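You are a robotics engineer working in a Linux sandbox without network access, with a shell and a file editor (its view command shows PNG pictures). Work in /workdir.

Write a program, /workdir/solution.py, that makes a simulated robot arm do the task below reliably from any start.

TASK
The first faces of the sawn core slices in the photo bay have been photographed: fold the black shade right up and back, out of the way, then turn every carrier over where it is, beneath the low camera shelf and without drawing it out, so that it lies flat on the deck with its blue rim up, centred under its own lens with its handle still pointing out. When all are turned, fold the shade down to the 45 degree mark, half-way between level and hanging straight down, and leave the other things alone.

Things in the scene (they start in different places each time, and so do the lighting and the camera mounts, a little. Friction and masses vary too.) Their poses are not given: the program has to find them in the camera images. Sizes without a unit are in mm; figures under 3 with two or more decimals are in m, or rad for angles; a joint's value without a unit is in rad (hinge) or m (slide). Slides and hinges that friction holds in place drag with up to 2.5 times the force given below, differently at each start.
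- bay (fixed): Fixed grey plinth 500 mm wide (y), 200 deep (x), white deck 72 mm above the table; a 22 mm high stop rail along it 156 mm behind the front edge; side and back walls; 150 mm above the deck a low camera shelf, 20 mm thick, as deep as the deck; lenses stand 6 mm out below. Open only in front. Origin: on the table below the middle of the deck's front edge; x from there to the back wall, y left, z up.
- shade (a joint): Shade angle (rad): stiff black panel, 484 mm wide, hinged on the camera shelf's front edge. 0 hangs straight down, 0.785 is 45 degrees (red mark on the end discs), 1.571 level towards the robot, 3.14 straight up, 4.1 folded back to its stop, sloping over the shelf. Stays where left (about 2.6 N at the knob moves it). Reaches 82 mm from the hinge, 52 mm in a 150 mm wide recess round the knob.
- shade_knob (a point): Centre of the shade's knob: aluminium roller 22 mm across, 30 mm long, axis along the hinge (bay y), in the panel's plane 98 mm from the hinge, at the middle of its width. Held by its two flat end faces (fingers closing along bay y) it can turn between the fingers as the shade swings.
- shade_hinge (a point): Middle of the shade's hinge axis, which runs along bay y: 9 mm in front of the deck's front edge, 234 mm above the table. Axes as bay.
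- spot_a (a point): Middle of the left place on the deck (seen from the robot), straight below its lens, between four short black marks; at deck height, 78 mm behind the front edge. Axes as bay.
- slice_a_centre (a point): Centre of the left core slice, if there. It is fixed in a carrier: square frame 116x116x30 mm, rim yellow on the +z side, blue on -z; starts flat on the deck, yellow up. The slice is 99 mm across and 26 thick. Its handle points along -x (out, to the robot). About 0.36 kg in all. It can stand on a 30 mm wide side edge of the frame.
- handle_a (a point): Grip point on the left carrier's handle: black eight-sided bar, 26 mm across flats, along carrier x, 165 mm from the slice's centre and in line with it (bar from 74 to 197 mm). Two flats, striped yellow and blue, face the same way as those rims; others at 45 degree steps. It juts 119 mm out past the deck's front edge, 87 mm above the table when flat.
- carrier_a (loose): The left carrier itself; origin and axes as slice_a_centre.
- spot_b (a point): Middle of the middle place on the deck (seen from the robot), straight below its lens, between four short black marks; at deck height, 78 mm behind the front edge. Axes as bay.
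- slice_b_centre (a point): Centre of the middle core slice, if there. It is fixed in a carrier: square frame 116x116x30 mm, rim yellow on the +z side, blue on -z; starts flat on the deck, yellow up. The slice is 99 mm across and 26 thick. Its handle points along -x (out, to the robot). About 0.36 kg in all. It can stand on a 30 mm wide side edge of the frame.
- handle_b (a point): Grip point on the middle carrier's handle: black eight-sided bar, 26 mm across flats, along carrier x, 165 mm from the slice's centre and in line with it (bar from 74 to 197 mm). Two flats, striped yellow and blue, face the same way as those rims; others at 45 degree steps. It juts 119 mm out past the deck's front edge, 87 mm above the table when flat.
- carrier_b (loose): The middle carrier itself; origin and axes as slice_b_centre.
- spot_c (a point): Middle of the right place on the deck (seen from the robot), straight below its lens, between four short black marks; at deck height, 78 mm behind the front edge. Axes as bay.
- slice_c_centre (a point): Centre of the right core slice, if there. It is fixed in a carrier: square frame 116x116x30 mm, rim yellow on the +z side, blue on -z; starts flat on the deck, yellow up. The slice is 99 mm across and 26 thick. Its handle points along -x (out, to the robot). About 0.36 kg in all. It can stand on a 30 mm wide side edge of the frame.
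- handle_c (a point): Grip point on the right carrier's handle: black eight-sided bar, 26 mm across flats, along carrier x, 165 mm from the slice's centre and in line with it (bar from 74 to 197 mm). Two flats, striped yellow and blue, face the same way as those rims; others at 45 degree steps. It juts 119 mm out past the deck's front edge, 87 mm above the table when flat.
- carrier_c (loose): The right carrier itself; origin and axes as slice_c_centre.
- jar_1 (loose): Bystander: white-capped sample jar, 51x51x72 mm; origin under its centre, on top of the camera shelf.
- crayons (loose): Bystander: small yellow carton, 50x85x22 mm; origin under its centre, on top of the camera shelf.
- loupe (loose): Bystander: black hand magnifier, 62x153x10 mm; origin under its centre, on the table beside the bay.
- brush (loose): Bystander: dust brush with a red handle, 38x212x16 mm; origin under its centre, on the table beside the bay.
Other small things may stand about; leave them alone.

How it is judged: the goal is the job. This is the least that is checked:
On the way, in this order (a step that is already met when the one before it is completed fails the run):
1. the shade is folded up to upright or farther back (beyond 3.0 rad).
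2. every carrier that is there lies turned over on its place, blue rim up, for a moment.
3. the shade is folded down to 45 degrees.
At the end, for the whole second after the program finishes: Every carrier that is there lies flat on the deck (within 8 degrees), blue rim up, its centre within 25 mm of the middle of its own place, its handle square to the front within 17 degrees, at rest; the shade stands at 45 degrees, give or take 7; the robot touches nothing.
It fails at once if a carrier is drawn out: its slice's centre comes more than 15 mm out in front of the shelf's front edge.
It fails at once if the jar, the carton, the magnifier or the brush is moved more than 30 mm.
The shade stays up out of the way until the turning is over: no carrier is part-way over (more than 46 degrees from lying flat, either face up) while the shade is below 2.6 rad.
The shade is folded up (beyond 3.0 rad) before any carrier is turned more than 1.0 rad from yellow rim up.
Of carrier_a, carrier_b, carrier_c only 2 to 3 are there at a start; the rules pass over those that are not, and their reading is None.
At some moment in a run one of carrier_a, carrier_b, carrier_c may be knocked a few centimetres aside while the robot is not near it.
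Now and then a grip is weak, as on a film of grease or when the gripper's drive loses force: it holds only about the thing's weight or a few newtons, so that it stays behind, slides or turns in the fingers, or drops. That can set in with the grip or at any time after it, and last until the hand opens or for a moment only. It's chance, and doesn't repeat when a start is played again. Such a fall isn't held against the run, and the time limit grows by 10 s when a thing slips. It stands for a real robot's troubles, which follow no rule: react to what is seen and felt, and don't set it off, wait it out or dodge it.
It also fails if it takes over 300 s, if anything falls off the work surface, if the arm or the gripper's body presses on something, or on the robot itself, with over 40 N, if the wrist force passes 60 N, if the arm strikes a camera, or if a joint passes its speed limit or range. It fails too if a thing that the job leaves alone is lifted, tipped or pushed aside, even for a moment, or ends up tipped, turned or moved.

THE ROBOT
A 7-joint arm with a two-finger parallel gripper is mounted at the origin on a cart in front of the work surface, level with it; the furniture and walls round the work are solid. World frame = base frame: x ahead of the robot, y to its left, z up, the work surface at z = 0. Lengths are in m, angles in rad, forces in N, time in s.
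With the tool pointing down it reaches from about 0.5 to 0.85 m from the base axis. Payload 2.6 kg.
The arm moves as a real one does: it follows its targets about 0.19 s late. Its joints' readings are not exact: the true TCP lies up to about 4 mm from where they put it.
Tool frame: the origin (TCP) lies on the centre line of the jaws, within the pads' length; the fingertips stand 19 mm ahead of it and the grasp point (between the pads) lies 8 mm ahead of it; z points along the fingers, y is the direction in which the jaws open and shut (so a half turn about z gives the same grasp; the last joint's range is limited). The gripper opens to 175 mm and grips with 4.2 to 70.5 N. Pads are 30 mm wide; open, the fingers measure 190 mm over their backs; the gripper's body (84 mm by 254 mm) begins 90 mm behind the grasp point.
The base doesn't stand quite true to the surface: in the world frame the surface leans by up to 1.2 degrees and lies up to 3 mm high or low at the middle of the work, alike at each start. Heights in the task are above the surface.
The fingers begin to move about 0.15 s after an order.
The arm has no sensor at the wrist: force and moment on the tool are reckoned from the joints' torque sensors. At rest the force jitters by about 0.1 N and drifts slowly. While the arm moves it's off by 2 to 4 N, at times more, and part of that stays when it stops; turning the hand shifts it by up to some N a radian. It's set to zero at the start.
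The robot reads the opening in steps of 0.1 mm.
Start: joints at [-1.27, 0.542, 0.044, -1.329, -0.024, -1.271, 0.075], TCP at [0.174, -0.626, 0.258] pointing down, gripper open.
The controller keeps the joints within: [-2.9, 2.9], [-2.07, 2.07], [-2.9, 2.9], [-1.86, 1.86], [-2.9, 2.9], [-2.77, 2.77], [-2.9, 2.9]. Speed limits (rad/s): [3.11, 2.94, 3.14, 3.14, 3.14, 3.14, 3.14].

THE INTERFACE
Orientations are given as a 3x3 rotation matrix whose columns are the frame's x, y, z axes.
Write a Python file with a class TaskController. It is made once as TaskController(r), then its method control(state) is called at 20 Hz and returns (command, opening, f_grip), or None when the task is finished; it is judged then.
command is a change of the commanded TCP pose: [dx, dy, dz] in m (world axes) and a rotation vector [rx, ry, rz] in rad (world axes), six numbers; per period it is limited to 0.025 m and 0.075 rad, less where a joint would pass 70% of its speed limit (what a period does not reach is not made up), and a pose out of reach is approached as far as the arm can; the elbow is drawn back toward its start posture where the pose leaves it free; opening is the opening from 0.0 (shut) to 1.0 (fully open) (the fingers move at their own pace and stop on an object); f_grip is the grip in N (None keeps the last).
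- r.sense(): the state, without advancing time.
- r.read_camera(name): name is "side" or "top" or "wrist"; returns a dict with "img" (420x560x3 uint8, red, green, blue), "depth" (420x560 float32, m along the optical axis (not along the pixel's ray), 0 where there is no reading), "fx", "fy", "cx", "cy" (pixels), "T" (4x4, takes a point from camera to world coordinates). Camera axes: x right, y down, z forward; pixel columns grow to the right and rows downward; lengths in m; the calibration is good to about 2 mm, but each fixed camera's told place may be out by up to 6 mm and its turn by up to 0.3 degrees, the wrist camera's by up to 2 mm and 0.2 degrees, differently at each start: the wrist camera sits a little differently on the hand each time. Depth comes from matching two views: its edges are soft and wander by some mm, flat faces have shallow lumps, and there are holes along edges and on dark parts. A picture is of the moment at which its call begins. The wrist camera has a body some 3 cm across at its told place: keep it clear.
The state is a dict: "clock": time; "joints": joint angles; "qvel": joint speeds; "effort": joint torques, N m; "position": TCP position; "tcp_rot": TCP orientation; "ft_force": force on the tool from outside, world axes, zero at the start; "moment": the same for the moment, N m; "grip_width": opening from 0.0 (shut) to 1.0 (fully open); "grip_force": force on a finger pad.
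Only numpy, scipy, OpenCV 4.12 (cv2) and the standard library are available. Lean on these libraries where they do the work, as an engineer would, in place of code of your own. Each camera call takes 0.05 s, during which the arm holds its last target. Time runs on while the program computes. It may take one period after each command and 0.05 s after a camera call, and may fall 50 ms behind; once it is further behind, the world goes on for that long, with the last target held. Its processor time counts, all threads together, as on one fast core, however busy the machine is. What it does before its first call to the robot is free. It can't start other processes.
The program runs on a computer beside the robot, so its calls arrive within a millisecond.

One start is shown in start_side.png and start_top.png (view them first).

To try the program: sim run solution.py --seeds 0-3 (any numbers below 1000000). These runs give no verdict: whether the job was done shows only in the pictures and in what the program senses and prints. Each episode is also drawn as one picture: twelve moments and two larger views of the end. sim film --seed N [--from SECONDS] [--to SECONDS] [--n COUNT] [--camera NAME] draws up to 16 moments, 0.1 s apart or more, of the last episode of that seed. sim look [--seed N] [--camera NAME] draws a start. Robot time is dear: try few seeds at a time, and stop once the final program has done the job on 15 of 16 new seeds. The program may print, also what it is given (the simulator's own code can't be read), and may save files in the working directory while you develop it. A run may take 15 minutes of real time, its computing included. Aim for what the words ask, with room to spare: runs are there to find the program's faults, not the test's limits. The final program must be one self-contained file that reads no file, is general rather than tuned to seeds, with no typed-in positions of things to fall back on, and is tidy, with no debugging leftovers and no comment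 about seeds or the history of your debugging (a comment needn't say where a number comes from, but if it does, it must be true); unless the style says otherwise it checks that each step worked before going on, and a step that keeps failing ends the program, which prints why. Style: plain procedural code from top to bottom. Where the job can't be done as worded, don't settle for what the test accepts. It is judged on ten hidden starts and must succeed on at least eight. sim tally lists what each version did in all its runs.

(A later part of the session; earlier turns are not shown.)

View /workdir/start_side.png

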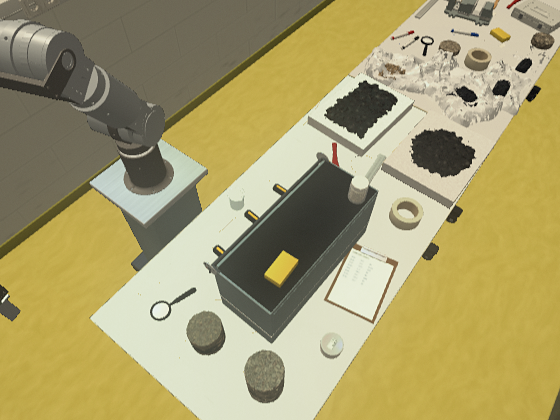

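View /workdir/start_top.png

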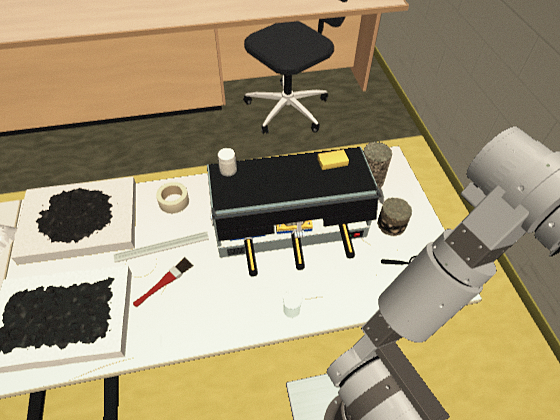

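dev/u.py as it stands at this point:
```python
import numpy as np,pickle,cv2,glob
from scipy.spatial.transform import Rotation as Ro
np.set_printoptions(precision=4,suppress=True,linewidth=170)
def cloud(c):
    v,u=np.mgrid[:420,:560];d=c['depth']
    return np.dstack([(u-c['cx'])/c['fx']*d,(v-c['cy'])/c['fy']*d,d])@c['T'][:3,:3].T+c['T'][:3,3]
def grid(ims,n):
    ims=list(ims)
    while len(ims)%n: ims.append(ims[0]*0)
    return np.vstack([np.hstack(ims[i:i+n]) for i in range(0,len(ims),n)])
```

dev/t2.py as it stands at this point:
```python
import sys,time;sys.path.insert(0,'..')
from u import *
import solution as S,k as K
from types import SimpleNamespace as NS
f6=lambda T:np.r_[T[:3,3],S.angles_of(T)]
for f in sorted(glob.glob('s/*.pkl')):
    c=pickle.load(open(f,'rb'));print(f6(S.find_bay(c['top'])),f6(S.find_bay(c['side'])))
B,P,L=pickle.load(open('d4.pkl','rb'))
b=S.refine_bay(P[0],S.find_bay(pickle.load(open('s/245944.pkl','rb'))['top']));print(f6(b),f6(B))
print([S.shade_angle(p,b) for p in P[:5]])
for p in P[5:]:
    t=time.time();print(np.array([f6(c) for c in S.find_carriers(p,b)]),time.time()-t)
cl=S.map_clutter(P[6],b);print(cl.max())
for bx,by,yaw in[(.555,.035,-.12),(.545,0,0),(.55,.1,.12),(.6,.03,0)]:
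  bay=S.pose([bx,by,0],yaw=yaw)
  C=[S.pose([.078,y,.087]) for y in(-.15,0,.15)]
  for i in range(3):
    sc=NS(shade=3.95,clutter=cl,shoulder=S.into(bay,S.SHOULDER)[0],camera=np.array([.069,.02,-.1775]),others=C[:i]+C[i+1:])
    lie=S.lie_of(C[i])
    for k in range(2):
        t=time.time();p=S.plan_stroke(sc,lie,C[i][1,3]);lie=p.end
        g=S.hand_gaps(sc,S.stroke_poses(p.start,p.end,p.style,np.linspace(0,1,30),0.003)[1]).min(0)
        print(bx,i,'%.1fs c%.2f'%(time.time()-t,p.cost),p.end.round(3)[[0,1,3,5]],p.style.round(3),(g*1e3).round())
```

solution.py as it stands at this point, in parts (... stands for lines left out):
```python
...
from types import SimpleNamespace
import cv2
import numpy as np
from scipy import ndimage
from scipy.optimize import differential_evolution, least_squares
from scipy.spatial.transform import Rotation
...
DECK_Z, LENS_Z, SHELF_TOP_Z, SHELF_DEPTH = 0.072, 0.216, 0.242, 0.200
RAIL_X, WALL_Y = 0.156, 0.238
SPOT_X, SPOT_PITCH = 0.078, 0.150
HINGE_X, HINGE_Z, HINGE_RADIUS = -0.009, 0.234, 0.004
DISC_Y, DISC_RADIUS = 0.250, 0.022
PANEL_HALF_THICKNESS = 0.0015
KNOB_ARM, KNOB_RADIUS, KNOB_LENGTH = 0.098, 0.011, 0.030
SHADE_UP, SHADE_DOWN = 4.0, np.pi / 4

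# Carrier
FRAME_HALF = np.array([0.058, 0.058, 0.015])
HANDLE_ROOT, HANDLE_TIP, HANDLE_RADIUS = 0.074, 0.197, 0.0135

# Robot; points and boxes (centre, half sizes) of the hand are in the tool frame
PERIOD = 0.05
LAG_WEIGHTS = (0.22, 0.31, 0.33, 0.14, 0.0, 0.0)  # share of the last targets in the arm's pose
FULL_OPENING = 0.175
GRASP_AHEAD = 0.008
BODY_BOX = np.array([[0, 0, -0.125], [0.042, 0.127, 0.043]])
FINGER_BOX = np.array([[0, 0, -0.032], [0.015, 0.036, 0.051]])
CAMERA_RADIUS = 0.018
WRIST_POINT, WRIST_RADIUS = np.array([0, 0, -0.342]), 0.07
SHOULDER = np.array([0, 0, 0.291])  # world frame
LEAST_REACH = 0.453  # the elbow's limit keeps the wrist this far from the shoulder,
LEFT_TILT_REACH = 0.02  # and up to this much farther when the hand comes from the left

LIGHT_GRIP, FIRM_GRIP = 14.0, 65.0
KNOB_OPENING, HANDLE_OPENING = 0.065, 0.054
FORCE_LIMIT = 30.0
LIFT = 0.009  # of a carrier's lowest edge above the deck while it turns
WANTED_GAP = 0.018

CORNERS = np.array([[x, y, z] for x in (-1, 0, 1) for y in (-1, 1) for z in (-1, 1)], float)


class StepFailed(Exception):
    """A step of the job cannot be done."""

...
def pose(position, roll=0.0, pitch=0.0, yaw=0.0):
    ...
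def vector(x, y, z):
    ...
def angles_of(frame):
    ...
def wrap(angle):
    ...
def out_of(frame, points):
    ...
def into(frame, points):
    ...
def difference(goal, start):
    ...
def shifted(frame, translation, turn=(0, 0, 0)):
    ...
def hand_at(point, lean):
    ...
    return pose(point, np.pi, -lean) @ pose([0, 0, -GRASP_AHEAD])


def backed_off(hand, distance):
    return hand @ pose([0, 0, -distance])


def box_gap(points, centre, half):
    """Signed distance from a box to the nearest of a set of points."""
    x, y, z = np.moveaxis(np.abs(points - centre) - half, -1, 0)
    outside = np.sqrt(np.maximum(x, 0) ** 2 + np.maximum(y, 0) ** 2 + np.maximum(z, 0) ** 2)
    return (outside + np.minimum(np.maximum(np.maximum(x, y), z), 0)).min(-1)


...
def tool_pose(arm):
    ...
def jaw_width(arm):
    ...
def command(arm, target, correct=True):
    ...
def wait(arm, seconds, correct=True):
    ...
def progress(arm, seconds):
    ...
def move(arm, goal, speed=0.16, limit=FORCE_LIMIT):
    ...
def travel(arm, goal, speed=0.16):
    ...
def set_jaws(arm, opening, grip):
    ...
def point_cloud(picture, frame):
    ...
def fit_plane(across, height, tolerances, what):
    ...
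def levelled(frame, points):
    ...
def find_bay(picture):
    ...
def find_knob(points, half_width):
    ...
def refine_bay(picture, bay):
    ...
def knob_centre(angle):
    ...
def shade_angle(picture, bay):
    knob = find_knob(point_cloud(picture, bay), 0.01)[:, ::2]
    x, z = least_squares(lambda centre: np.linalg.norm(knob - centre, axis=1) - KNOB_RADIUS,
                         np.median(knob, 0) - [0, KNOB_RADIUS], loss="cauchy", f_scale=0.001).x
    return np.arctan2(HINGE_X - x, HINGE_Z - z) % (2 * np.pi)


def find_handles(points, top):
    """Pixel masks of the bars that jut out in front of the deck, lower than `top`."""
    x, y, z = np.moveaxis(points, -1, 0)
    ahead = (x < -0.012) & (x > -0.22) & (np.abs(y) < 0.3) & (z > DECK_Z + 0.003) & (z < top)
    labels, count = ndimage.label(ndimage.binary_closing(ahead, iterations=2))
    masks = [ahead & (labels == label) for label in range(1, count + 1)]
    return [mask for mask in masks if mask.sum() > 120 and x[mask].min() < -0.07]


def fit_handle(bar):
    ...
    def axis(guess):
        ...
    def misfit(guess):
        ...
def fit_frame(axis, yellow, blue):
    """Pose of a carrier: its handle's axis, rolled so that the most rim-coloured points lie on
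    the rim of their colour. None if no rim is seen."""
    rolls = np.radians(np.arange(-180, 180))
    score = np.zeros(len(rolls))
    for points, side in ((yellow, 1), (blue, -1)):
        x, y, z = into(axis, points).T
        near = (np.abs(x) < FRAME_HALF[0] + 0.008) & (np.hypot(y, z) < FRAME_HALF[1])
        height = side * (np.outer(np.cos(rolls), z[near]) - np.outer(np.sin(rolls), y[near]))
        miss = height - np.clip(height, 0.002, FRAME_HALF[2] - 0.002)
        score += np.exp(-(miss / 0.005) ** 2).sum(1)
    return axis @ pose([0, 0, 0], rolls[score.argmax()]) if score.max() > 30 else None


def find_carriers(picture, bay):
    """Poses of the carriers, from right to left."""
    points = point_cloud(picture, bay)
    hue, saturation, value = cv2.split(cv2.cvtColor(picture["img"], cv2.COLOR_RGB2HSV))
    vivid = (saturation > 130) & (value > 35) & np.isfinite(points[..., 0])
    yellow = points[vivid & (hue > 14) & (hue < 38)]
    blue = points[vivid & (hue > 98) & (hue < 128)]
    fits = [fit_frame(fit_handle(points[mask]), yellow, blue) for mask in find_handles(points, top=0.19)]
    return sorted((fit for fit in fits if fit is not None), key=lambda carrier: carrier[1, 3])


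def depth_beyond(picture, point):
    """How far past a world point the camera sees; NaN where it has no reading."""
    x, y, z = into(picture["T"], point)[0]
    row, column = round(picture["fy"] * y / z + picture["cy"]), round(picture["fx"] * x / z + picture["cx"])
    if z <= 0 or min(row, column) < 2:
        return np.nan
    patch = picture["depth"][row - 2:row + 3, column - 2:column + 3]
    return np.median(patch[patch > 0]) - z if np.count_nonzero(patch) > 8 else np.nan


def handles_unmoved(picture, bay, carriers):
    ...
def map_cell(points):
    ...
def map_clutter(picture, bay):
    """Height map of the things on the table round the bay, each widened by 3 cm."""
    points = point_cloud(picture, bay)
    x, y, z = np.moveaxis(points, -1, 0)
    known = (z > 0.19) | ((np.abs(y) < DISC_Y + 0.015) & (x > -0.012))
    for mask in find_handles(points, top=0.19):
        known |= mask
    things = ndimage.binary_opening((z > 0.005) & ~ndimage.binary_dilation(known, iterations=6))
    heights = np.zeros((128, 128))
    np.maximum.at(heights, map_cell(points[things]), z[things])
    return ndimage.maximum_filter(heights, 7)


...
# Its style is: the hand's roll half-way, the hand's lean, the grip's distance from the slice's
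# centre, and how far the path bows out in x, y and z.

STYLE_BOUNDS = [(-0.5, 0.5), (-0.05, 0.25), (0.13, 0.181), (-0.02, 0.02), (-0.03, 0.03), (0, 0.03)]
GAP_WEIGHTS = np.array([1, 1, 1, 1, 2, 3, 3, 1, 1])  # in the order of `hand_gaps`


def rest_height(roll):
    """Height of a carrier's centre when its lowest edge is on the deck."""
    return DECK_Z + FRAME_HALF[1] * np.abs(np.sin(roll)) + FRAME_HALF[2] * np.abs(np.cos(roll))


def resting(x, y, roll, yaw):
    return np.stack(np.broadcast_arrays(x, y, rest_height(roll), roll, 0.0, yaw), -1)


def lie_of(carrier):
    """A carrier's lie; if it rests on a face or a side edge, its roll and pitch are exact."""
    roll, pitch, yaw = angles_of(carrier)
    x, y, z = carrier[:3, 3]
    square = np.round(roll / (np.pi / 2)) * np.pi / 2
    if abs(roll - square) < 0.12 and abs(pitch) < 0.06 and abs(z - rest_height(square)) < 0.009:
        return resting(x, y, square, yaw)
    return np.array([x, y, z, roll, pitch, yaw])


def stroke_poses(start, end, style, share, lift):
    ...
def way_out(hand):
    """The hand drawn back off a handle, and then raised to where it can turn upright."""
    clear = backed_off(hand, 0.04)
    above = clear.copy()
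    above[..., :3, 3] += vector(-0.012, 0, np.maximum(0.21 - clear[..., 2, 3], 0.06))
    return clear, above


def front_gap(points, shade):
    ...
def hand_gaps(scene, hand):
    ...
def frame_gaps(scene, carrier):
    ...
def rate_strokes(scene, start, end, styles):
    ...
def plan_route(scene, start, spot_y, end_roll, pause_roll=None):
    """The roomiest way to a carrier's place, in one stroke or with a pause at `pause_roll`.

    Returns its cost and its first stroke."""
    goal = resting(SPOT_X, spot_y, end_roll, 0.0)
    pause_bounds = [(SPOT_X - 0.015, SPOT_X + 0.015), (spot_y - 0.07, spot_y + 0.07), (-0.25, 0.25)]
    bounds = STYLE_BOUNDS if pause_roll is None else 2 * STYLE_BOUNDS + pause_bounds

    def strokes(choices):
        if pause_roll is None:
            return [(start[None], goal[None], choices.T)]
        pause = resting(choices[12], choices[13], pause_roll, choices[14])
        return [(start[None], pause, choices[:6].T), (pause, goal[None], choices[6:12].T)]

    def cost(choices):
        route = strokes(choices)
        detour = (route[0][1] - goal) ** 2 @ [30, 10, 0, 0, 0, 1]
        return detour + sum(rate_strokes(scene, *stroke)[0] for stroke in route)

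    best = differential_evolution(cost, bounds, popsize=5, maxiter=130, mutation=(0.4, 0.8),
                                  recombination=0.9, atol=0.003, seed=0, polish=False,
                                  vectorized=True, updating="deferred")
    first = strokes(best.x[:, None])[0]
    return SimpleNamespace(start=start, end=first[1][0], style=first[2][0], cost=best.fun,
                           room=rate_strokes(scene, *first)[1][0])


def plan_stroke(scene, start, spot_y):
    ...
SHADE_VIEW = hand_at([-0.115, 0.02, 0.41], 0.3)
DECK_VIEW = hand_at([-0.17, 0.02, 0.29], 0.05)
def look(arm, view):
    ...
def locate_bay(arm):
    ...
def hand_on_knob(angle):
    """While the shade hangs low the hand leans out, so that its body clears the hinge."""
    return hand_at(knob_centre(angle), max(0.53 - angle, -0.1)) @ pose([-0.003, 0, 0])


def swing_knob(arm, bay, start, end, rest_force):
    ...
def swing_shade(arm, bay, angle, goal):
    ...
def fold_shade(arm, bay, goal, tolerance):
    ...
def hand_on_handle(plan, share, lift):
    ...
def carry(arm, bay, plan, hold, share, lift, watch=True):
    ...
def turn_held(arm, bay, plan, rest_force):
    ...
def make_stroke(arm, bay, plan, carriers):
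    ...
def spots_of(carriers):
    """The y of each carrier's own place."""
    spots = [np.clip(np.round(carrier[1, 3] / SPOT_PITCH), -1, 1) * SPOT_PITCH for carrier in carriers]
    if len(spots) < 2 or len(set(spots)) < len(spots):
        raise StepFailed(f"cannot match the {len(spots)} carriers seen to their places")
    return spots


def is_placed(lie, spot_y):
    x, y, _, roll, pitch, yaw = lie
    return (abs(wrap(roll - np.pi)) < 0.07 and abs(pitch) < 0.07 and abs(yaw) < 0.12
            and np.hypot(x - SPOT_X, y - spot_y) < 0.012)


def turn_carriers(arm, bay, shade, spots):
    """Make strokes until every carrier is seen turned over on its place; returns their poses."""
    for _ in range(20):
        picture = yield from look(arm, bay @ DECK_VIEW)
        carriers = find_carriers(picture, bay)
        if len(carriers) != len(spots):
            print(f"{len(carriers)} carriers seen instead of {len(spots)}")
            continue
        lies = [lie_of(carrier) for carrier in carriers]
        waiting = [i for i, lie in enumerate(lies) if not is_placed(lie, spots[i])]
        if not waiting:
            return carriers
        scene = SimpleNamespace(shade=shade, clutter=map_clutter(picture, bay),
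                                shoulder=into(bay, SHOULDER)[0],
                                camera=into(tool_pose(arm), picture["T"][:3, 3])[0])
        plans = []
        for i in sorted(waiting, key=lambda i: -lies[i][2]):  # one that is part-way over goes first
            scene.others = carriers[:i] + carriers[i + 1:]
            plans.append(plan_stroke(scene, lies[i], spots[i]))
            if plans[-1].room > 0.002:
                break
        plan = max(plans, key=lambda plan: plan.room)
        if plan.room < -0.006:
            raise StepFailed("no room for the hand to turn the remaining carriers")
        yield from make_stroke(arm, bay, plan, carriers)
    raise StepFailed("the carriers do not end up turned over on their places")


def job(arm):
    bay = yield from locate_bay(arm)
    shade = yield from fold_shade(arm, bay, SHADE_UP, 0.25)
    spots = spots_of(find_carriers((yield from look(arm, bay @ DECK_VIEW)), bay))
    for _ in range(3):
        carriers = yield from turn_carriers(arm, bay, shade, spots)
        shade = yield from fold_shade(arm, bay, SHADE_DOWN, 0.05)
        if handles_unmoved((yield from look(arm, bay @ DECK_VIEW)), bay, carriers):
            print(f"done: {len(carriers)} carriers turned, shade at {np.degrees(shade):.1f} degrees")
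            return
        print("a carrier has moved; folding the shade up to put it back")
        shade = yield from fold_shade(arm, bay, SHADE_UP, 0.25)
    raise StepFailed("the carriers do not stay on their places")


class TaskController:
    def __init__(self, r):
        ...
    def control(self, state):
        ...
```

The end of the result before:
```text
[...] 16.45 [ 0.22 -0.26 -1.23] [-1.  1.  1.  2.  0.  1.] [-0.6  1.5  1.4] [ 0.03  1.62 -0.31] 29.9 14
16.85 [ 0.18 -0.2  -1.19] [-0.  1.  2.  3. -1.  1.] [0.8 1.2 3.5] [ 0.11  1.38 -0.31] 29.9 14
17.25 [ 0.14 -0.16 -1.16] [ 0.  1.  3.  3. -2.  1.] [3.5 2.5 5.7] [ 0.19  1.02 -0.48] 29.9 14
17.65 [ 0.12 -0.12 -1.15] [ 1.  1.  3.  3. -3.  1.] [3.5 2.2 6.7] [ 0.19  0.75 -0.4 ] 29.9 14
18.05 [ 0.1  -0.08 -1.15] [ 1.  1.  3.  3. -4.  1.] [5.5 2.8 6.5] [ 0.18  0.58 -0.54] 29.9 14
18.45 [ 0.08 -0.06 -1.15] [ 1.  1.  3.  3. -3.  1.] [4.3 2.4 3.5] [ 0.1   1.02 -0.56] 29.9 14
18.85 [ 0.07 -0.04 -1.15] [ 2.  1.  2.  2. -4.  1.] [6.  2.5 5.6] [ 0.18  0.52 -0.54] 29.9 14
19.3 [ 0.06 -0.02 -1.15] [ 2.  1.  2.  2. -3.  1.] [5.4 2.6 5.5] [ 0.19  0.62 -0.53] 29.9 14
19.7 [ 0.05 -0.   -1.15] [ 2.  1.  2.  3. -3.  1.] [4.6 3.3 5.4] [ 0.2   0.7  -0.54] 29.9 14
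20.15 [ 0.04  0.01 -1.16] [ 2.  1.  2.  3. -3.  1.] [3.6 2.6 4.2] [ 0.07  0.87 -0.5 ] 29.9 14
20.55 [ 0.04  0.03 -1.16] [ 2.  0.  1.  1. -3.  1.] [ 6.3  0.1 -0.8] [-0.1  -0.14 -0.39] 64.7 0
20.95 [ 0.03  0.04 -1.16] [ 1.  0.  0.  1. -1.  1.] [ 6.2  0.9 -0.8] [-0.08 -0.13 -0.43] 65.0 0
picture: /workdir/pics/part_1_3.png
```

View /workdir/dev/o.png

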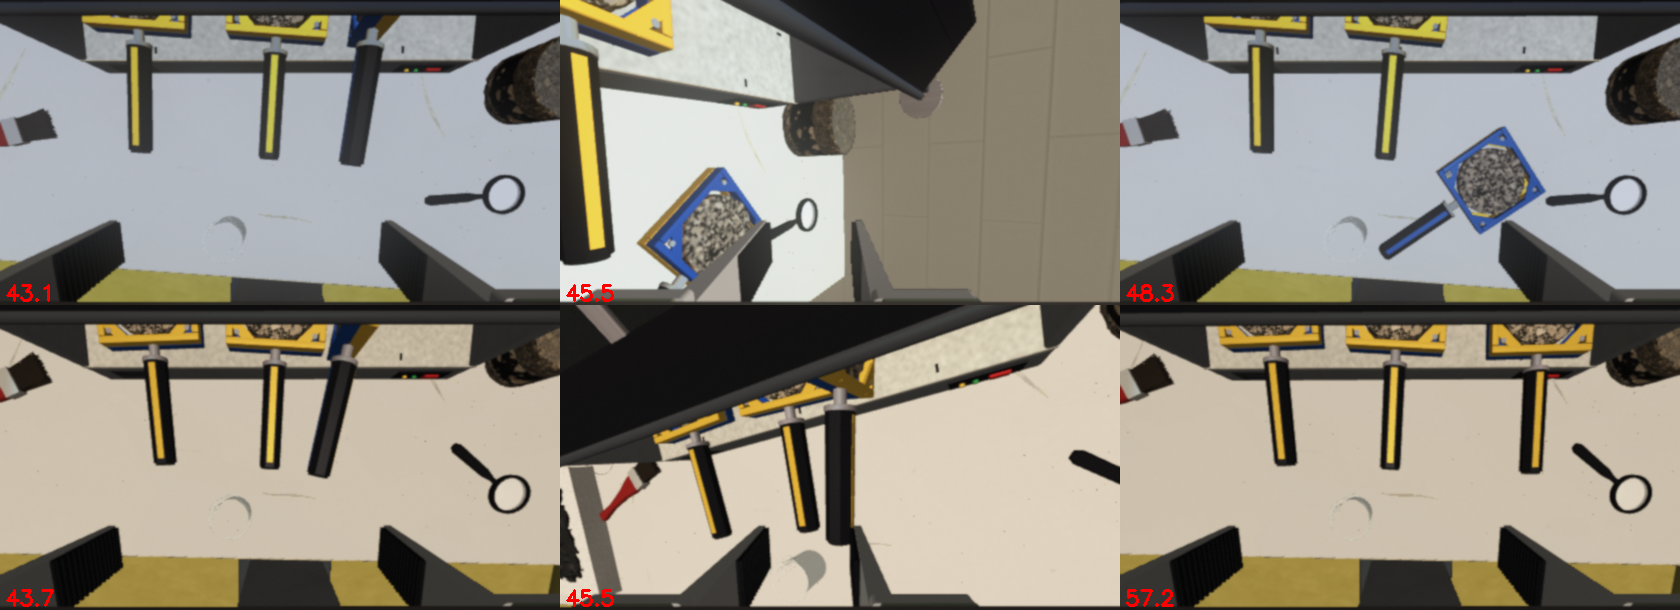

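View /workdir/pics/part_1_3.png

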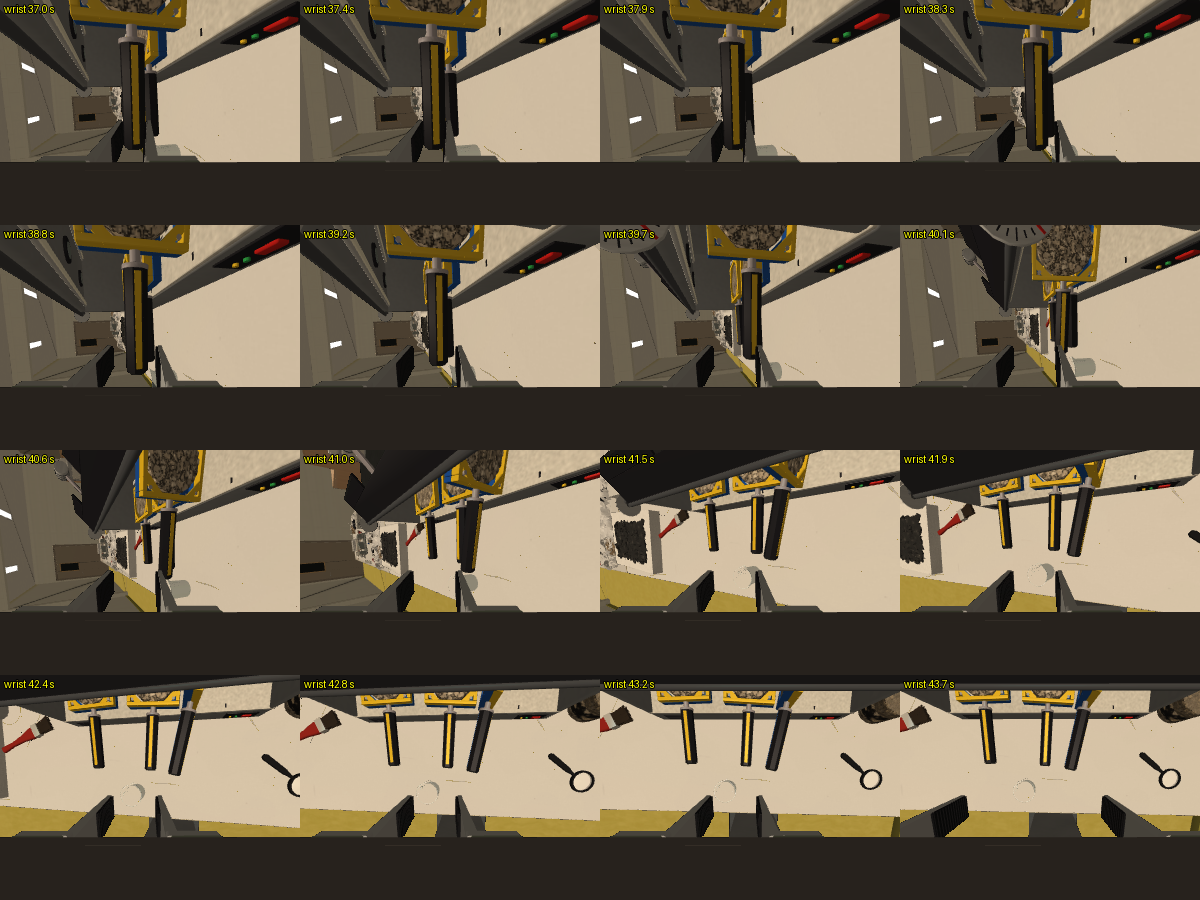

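```bash
cd /workdir; a=$(sim film --seed 9 --from 43.1 --to 45.4 --n 16 --camera wrist|cut -d' ' -f2); b=$(sim film --seed 3 --from 40.3 --to 41.8 --n 16 --camera wrist|cut -d' ' -f2); cd dev; python3 -c "
from u import *
cv2.imwrite('o.png',np.vstack([cv2.imread('$a'),cv2.imread('$b')]))
import sys;sys.path.insert(0,'..');import solution as S
for k,a,b in(('387352',43,45.6),('092888',39.5,42),('329972',24,26.3),('245944',57.5,59.3)):
  B,P,L=pickle.load(open('r/%s.pkl'%k,'rb'))
  for s,_ in L[::3]:
    if a<s['clock']<b:print(round(s['clock'],2),S.into(B,s['position'])[0],s['ft_force'].round(1),round(s['grip_width']*175))
"
```

View /workdir/dev/o.png

```text
43.13 [-0.1702  0.0199  0.298 ] [-1.   3.2 -1.7] 174
43.39 [-0.17    0.02    0.2982] [-1.3  3.4 -1.7] 175
43.54 [-0.1696  0.0189  0.2974] [-1.4  3.1 -2.4] 144
43.69 [-0.1676  0.0166  0.2944] [-1.   3.  -1.5] 102
43.84 [-0.1646  0.0131  0.2893] [-3.4  3.6 -1.9] 62
43.99 [-0.1604  0.0085  0.2821] [-1.6  1.9 -2. ] 54
44.14 [-0.1554  0.003   0.2732] [-2.7  2.3 -2.4] 54
44.29 [-0.1498 -0.0034  0.2635] [-2.8  4.  -2.2] 54
44.44 [-0.144  -0.0102  0.2537] [-2.2  3.  -2.7] 54
44.59 [-0.1381 -0.0171  0.2441] [-1.4  3.3 -2.8] 54
44.74 [-0.1328 -0.0237  0.235 ] [-2.4  4.  -3.1] 54
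44.89 [-0.1288 -0.03    0.2265] [-0.9  2.9 -2.1] 54
45.04 [-0.1248 -0.0347  0.2198] [-2.   2.9 -3.4] 54
45.19 [-0.122  -0.0381  0.215 ] [-1.6  1.5 -3.3] 54
45.34 [-0.1203 -0.04    0.2123] [-0.8  1.6 -2.9] 54
45.49 [-0.1199 -0.0405  0.212 ] [-0.3  1.4 -2.8] 54
39.53 [-0.1055 -0.1582  0.1464] [-2.  -0.7  0. ] 54
39.68 [-0.108  -0.1582  0.1598] [-1.8 -1.3 -0.9] 54
39.83 [-0.1117 -0.1584  0.1813] [-1.6 -1.6 -0.1] 54
39.98 [-0.1149 -0.1587  0.2004] [-1.8 -2.7  0.2] 54
40.13 [-0.1166 -0.1586  0.2089] [-1.8 -1.4 -0.9] 54
40.28 [-0.1178 -0.157   0.2103] [-2.5 -1.8 -0.8] 54
40.43 [-0.1191 -0.1524  0.2128] [-1.5 -2.8 -1.3] 54
40.58 [-0.1213 -0.1442  0.2172] [-1.1 -1.4 -1.1] 54
40.73 [-0.1245 -0.1332  0.2226] [-2.5 -1.8 -0.2] 54
40.88 [-0.1285 -0.1195  0.2293] [-2.2 -1.8 -0.8] 54
41.03 [-0.1331 -0.1037  0.237 ] [-1.4 -1.7 -0.6] 54
41.18 [-0.1381 -0.0863  0.2453] [-1.  -0.7 -1.9] 54
41.33 [-0.1435 -0.0693  0.2538] [-1.  -0.1 -0.5] 54
41.48 [-0.1479 -0.0545  0.2615] [-2.8 -0.3 -0.5] 54
41.63 [-0.1502 -0.045   0.2664] [-3.2  0.3  0.4] 54
41.78 [-0.1519 -0.039   0.2694] [-2.4 -1.3 -0.9] 54
41.93 [-0.1539 -0.0327  0.2728] [-2.1 -1.6 -0.3] 54
24.15 [-0.1596  0.0207  0.3204] [2.2 1.  0.9] 175
24.3 [-0.1643  0.0211  0.3102] [1.4 1.1 1.7] 175
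24.45 [-0.1677  0.0205  0.3027] [0.7 0.7 1.3] 175
24.6 [-0.1692  0.0205  0.2992] [1.8 0.5 0.6] 175
24.75 [-0.1695  0.0209  0.2988] [0.9 0.1 0.6] 175
24.9 [-0.1695  0.0207  0.2989] [ 1.2 -0.1 -0. ] 175
25.05 [-0.1695  0.0206  0.2987] [ 1.5 -0.4 -0.2] 175
25.25 [-0.1696  0.0207  0.2986] [ 1.7 -0.9 -0.3] 175
25.4 [-0.1696  0.0207  0.2985] [ 1.6 -1.  -0.2] 175
25.55 [-0.1696  0.0207  0.2985] [ 1.6 -1.2 -0.2] 175
25.7 [-0.1696  0.0207  0.2985] [ 1.6 -1.  -0. ] 175
25.85 [-0.1696  0.0207  0.2985] [ 1.7 -1.1  0. ] 175
26.0 [-0.1697  0.0207  0.2985] [ 1.8 -1.2  0.2] 175
26.15 [-0.1697  0.0207  0.2985] [ 1.8 -1.1  0.2] 175
57.63 [-0.1454 -0.0669  0.261 ] [-0.9  0.7  0.4] 175
57.78 [-0.1485 -0.0561  0.2652] [-0.1  2.   1.4] 175
57.93 [-0.1512 -0.0474  0.2689] [-1.2 -0.3 -0.1] 175
58.08 [-0.1547 -0.0369  0.2733] [ 0.5  1.2 -0.5] 175
58.23 [-0.1592 -0.0242  0.2783] [ 0.9  1.7 -0.2] 175
58.38 [-0.1632 -0.0097  0.2847] [0.6 1.9 0.5] 175
58.53 [-0.1665  0.0049  0.2908] [-0.1  2.3  0.7] 175
58.68 [-0.1692  0.0163  0.2952] [-0.1  2.3  0. ] 175
58.83 [-0.1702  0.0205  0.2971] [-0.6  2.1 -0.6] 175
58.98 [-0.17    0.0198  0.2976] [-0.5  1.6 -0.8] 175
59.13 [-0.1697  0.0196  0.2978] [-0.2  1.9 -1. ] 175
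59.28 [-0.1696  0.0199  0.2979] [-0.5  2.1 -0.4] 175
```

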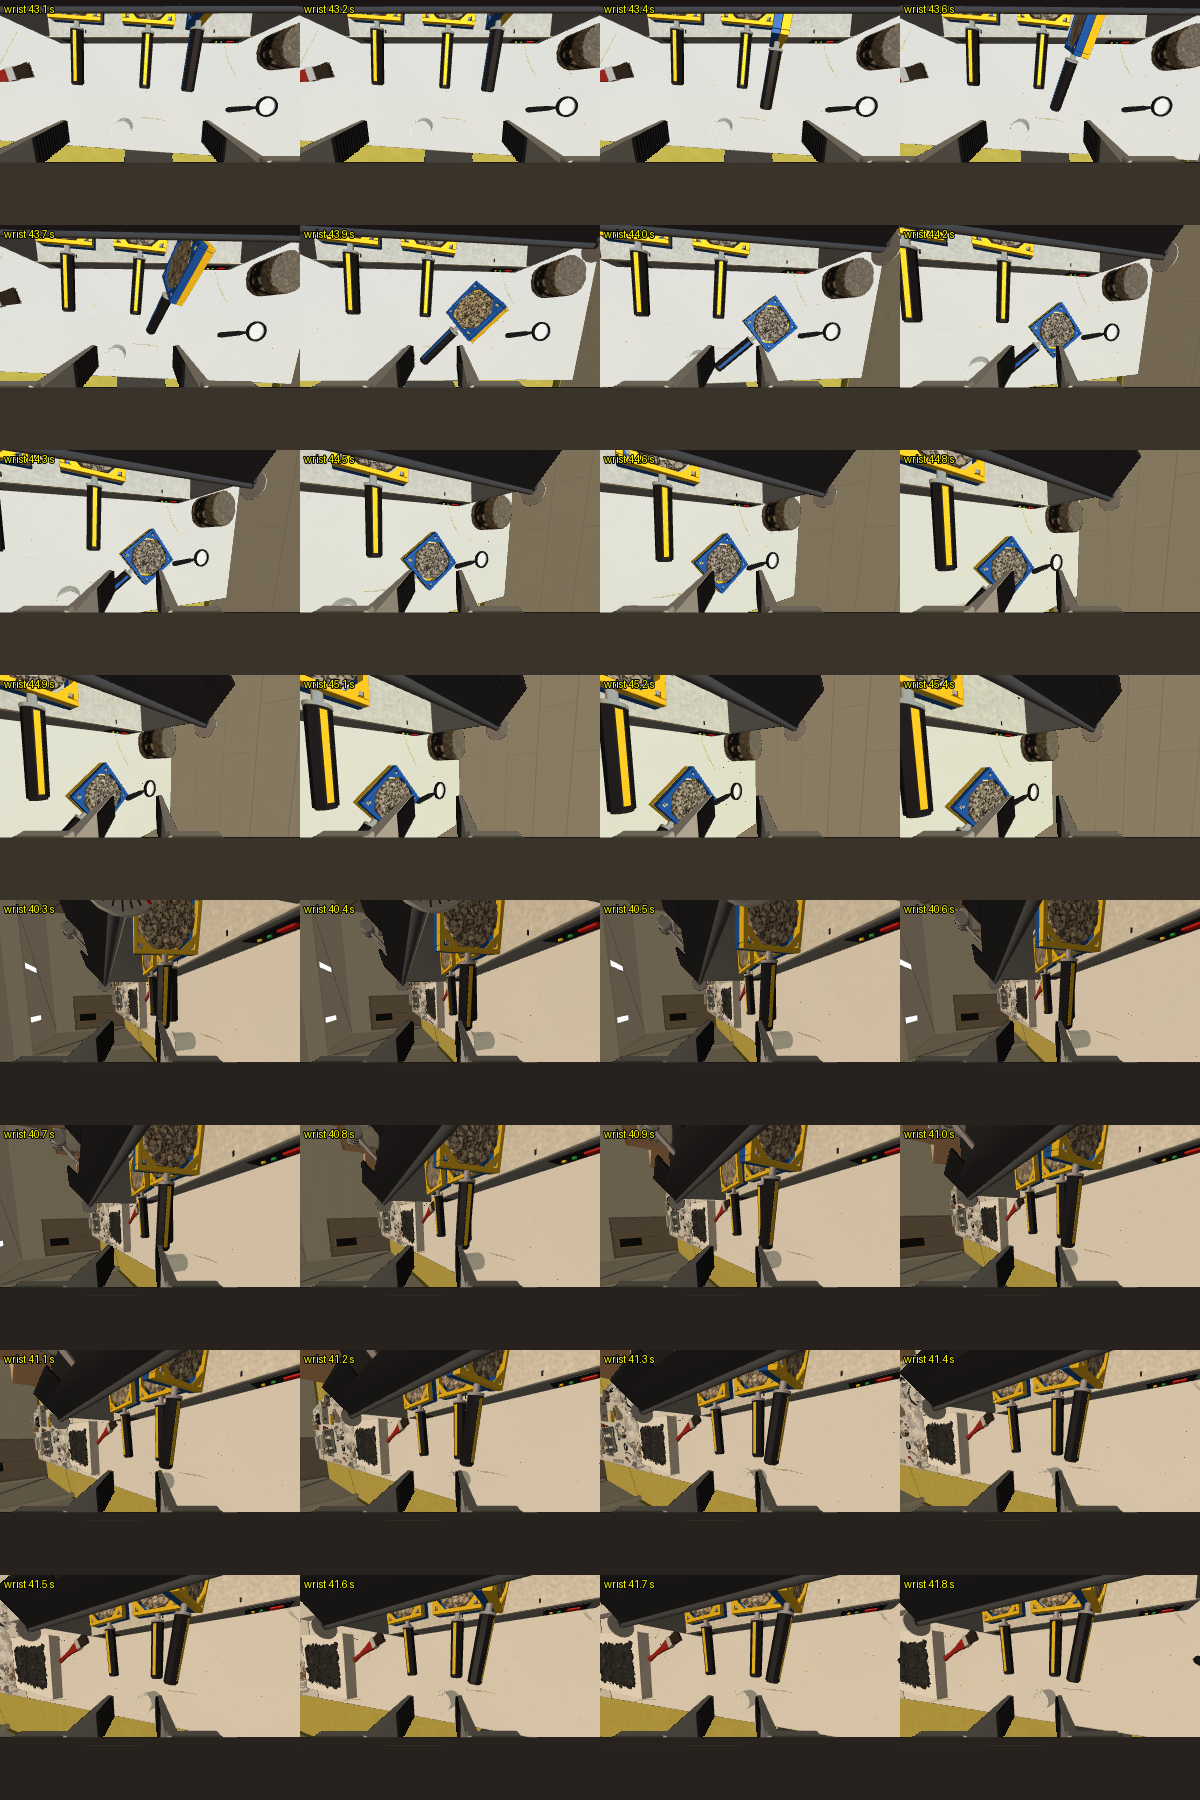

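```bash
cd /workdir; python3 - <<'E'
s=open('solution.py').read()
def R(a,b):
    global s
    assert a in s,a; s=s.replace(a,b)
R('''        score += np.exp(-(miss / 0.005) ** 2).sum(1)
''','''        score += np.exp(-(miss / 0.005) ** 2).sum(1)
    score[rest_height(rolls) > axis[2, 3] + 0.012] = 0  # the frame would reach into the deck
''')
a=s.index('    fits = [fit_frame');b=s.index('def depth_beyond')
s=s[:a]+'''    axes = [fit_handle(points[mask]) for mask in find_handles(points)]
    carriers = []
    for axis in sorted(axes, key=lambda axis: axis[2, 3]):  # flat ones claim their rims first
        carrier = fit_frame(axis, yellow, blue)
        if carrier is not None:
            carriers.append(carrier)
            yellow, blue = [rim[(np.abs(into(carrier, rim)) > FRAME_HALF + 0.006).any(1)]
                            for rim in (yellow, blue)]
    return sorted(carriers, key=lambda carrier: carrier[1, 3])


'''+s[b:]
R('def find_handles(points, top):','def find_handles(points):')
R(', lower than `top`.','.')
R('(z < top)','(z < HANDLE_TOP)')
R('find_handles(points, top=0.19)','find_handles(points)')
R('(z > 0.19)','(z > HANDLE_TOP)')
R('0.197, 0.0135\n','0.197, 0.0135\nHANDLE_TOP = 0.17  # no handle is higher than this, however its carrier rests\n')
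a=s.index('def rest_height');b=s.index('def resting');f=s[a:b];s=s[:a]+s[b:]
R('def box_gap',f+'def box_gap')
R('backed_off(hand, 0.04)','backed_off(hand, 0.05)')
R('max(0.53 - angle, -0.1))','max(0.52 - angle, 0.385 - angle / 2, -0.1))')
R('''        detour = (route[0][1] - goal) ** 2 @ [30, 10, 0, 0, 0, 1]''','''        detour = (route[0][1] - resting(STAND_X, spot_y, 0.0, 0.0)) ** 2 @ [500, 10, 0, 0, 0, 1]''')
R('(SPOT_X - 0.015, SPOT_X + 0.015)','(SPOT_X - 0.012, STAND_X)')
R('WANTED_GAP = 0.018\n','STAND_X = 0.088  # a carrier on its edge is safest well back from the deck\'s front\nWANTED_GAP = 0.018\n')
R('''def turn_carriers(''','''def survey(arm, bay, counts):
    """A picture of the deck and the carriers in it, whose number must be one of `counts`."""
    for aside in (0.0, -0.1, 0.1, 0.0):
        picture = yield from look(arm, bay @ shifted(DECK_VIEW, [0, aside, 0]))
        carriers = find_carriers(picture, bay)
        if len(carriers) in counts:
            return picture, carriers
    raise StepFailed(f"wrong number of carriers seen on the deck: {len(carriers)}")


def turn_carriers(''')
R('''        picture = yield from look(arm, bay @ DECK_VIEW)
        carriers = find_carriers(picture, bay)
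        if len(carriers) != len(spots):
            print(f"{len(carriers)} carriers seen instead of {len(spots)}")
            continue
''','''        picture, carriers = yield from survey(arm, bay, [len(spots)])
''')
R('''    spots = spots_of(find_carriers((yield from look(arm, bay @ DECK_VIEW)), bay))
''','''    _, carriers = yield from survey(arm, bay, [2, 3])
    spots = spots_of(carriers)
''')
R('if len(spots) < 2 or len(set','if len(set')
R('abs(roll - square) < 0.12','abs(roll - square) < 0.18')
open('solution.py','w').write(s)
E
cd dev; cat > t4.py <<'E'
import sys,time;sys.path.insert(0,'..')
from u import *
import solution as S
from scipy import ndimage as N
np.set_printoptions(precision=3)
for f in sorted(glob.glob('r/*.pkl')):
    B,P,L=pickle.load(open(f,'rb'));M=[];print(f)
    for p in P[1:]:
        if np.linalg.norm(S.into(B,p['st']['position'])[0]-S.DECK_VIEW[:3,3])>.02:continue
        C=S.find_carriers(p,B);print('  ',round(p['st']['clock']),np.array([S.angles_of(c)[0] for c in C]),end='')
        x,y,z=np.moveaxis(S.point_cloud(p,B),-1,0);deck=(abs(z-.072)<.004)&(x>.003)&(x<.02)&(abs(y)<.22);g=p['img'].mean(2)
        if deck.sum()<50:continue
        l,n=N.label(g<.6*np.median(g[deck]))
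        for i in np.unique(l[deck])[1:]:
            m=l==i
            if 4<m.sum()<30:M.append(np.nanmean(y[m]))
    print('\n marks',np.sort(M))
E
python3 t4.py; sed -i '/^for f in sorted/,+1d;/^for p in P\[5/,+1d' t2.py; OMP_NUM_THREADS=1 python3 t2.py
```

```text
r/092888.pkl
   25 [-0.017  0.     0.   ]   26 [0. 0. 0.]   44 [1.553 0.    0.   ]   57 [ 0.    -0.017  0.   ]   74 [-1.536 -0.017  0.   ]   91 [ 3.142 -0.017 -0.   ]   108 [3.124 1.571 0.   ]   124 [3.142 3.124 0.   ]   139 [3.142 3.142 0.017]   152 [3.142 3.142 0.017]   169 [-3.142  3.142  1.518]   185 [3.142 3.142 3.142]   205 []
 marks [-0.153 -0.001]
r/245944.pkl
   25 [ 0.017  0.    -0.017]   26 [ 0.  0. -0.]   43 [ 1.641 -0.017  0.   ]   59 [ 3.142  0.    -0.017]   71 [-3.124 -0.017 -0.017]   87 [3.142 1.571 0.   ]   102 [3.142 3.142 0.   ]   118 [3.142 3.142 1.518]   134 [3.142 3.124 3.142]   154 []
 marks [0.]
r/329972.pkl
   25 [0. 0.]   26 [0.017 0.   ]   44 [1.623 0.   ]   60 [3.142 0.   ]   77 [3.142 1.553]   93 [-3.142  3.142]   113 []
 marks [0.151 0.151 0.152 0.152 0.152 0.152]
r/352413.pkl
   25 [ 0.    -0.017]   26 [ 0.    -0.017]   44 [ 1.641 -0.017]   60 [ 3.142 -0.017]   77 [ 3.142 -1.571]   93 [3.142 3.142]   113 []
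 marks [-0.153 -0.153 -0.153  0.151  0.151  0.151  0.151  0.151  0.152]
r/387352.pkl
   25 [ 0.     0.    -0.017]   26 [ 0.     0.    -0.017]   43 [ 1.588 -0.    -0.017]   48 [-0.017 -0.017]   49 [-0.017 -0.017]   51 [-0.017 -0.017]   52 [ 0.    -0.017]   53 [ 0.    -0.035]   54 [-0.017 -0.017]   55 [-0.017 -0.017]   56 [-0.    -0.017]   57 [-0.    -0.017]   59 [-0.017 -0.017]   60 [-0.    -0.017]   61 [-0.017 -0.035]   62 [-0.017 -0.017]   63 [ 0.    -0.017]   64 [-0.017 -0.017]   66 [ 0.    -0.017]   67 [-0.017 -0.017]   68 [-0.017 -0.017]
 marks [-0.155 -0.155 -0.155 -0.155 -0.155 -0.155 -0.155 -0.155 -0.155 -0.155 -0.155 -0.155 -0.154 -0.154 -0.154 -0.154 -0.154 -0.154 -0.154  0.152  0.152  0.153  0.153  0.153
  0.153  0.153  0.153  0.153  0.153  0.153  0.153  0.153  0.153  0.153  0.153  0.153  0.153  0.153  0.153  0.153]
[ 0.5578  0.0373  0.0021  0.0185 -0.0108 -0.1252] [ 0.5576  0.0375  0.002   0.0181 -0.0106 -0.1234]
[np.float64(0.4788470073428206), np.float64(0.472666113173081), np.float64(0.4710876447410072), np.float64(3.9588994565391022), np.float64(3.958085611695689)]
0.10399128444007538
0.555 0 1.1s c0.08 [ 0.083 -0.16  -1.571 -0.135] [ 0.154  0.072  0.181  0.001 -0.009  0.005] [34. 86. 40. 26. 23. 16. 14. 60. 14.]
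0.555 0 0.1s c0.08 [ 0.078 -0.15  -3.142  0.   ] [ 0.455 -0.024  0.18  -0.008  0.002  0.004] [33. 93. 29. 43. 24. 15. 14. 50. 16.]
0.555 1 1.4s c2.35 [ 0.074 -0.069  1.571  0.001] [0.344 0.074 0.181 0.012 0.026 0.016] [16. 27. 40. 45. 50. 15.  6. 58. 11.]
0.555 1 0.1s c2.03 [0.078 0.    3.142 0.   ] [-0.276  0.014  0.181  0.003  0.014  0.004] [  6.  69.  64.  48.  37.   7. 105.  51.   4.]
0.555 2 1.2s c0.08 [ 0.084  0.164 -1.571  0.148] [-0.457  0.061  0.173 -0.004  0.002  0.002] [33. 93. 30. 41. 36. 19. 24. 75. 17.]
0.555 2 0.1s c0.07 [ 0.078  0.15  -3.142  0.   ] [-0.15   0.09   0.18  -0.011  0.006  0.002] [32. 87. 44. 25. 19. 18. 13. 66. 16.]
0.545 0 1.5s c0.11 [ 0.083 -0.144  1.571 -0.17 ] [ 0.498 -0.003  0.172 -0.01  -0.011  0.004] [40. 95. 22. 39. 28. 17. 15. 60. 15.]
0.545 0 0.1s c0.08 [ 0.078 -0.15   3.142  0.   ] [ 0.176  0.083  0.179 -0.001  0.004  0.01 ] [48. 69. 41. 18. 20. 16. 12. 59. 13.]
0.545 1 1.8s c1.06 [ 0.071 -0.069  1.571 -0.021] [ 0.362  0.014  0.181 -0.004  0.021  0.008] [18. 27. 50. 49. 49. 17.  9. 47. 11.]
0.545 1 0.1s c0.92 [0.078 0.    3.142 0.   ] [-0.275  0.088  0.173  0.012  0.003  0.006] [  5.  71.  63.  38.  59.  14. 104.  63.   9.]
0.545 2 1.8s c0.19 [0.084 0.15  1.571 0.14 ] [-0.152  0.083  0.181 -0.004  0.015  0.008] [39. 77. 43. 27. 18. 18. 12. 64. 12.]
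0.545 2 0.1s c0.18 [0.078 0.15  3.142 0.   ] [-0.499 -0.002  0.181 -0.015 -0.005  0.002] [40. 90. 31. 48. 32. 15. 17. 59. 13.]
0.55 0 1.1s c0.07 [ 0.083 -0.16   1.571 -0.149] [ 0.468  0.024  0.169 -0.009 -0.001  0.003] [35. 94. 22. 38. 23. 16. 17. 59. 18.]
0.55 0 0.1s c0.05 [ 0.078 -0.15   3.142  0.   ] [ 0.092  0.111  0.174 -0.001 -0.004  0.003] [25. 82. 40. 22. 32. 17. 14. 75. 14.]
0.55 1 1.6s c0.82 [ 0.074 -0.068  1.571  0.001] [0.362 0.08  0.179 0.002 0.029 0.008] [19. 26. 51. 54. 48. 19.  9. 57. 12.]
0.55 1 0.1s c0.65 [0.078 0.    3.142 0.   ] [-0.276  0.059  0.181  0.005  0.     0.003] [  6.  69.  66.  50.  36.  16. 105.  63.  13.]
0.55 2 1.2s c0.06 [0.084 0.145 1.571 0.099] [-0.131  0.086  0.181 -0.012 -0.003  0.005] [35. 78. 44. 34. 21. 19. 10. 67. 14.]
0.55 2 0.1s c0.08 [0.078 0.15  3.142 0.   ] [-0.484  0.039  0.178  0.     0.001  0.002] [37. 95. 31. 41. 33. 16. 13. 57. 18.]
0.6 0 1.0s c0.03 [ 0.084 -0.147  1.571 -0.046] [ 0.387  0.111  0.173 -0.003 -0.003  0.003] [22. 90. 34. 46. 35. 18. 24. 63. 21.]
0.6 0 0.1s c0.05 [ 0.078 -0.15   3.142  0.   ] [ 0.125  0.214  0.16  -0.003  0.001  0.002] [22. 88. 31. 34. 26. 23. 19. 88. 18.]
0.6 1 1.3s c0.61 [ 0.076 -0.066  1.571  0.076] [0.357 0.195 0.179 0.001 0.029 0.012] [17. 21. 54. 54. 46. 25. 11. 69. 12.]
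0.6 1 0.1s c0.40 [0.078 0.    3.142 0.   ] [-0.294  0.071  0.18   0.    -0.006  0.004] [  9.  57.  66.  50.  32.  18. 108.  82.  43.]
0.6 2 1.2s c0.03 [0.084 0.144 1.571 0.052] [-0.08   0.151  0.18  -0.004 -0.004  0.003] [22. 82. 47. 46. 29. 29. 19. 92. 26.]
0.6 2 0.0s c0.07 [0.078 0.15  3.142 0.   ] [-0.414  0.185  0.162 -0.003 -0.002  0.004] [23. 91. 30. 42. 39. 22. 25. 77. 18.]
```

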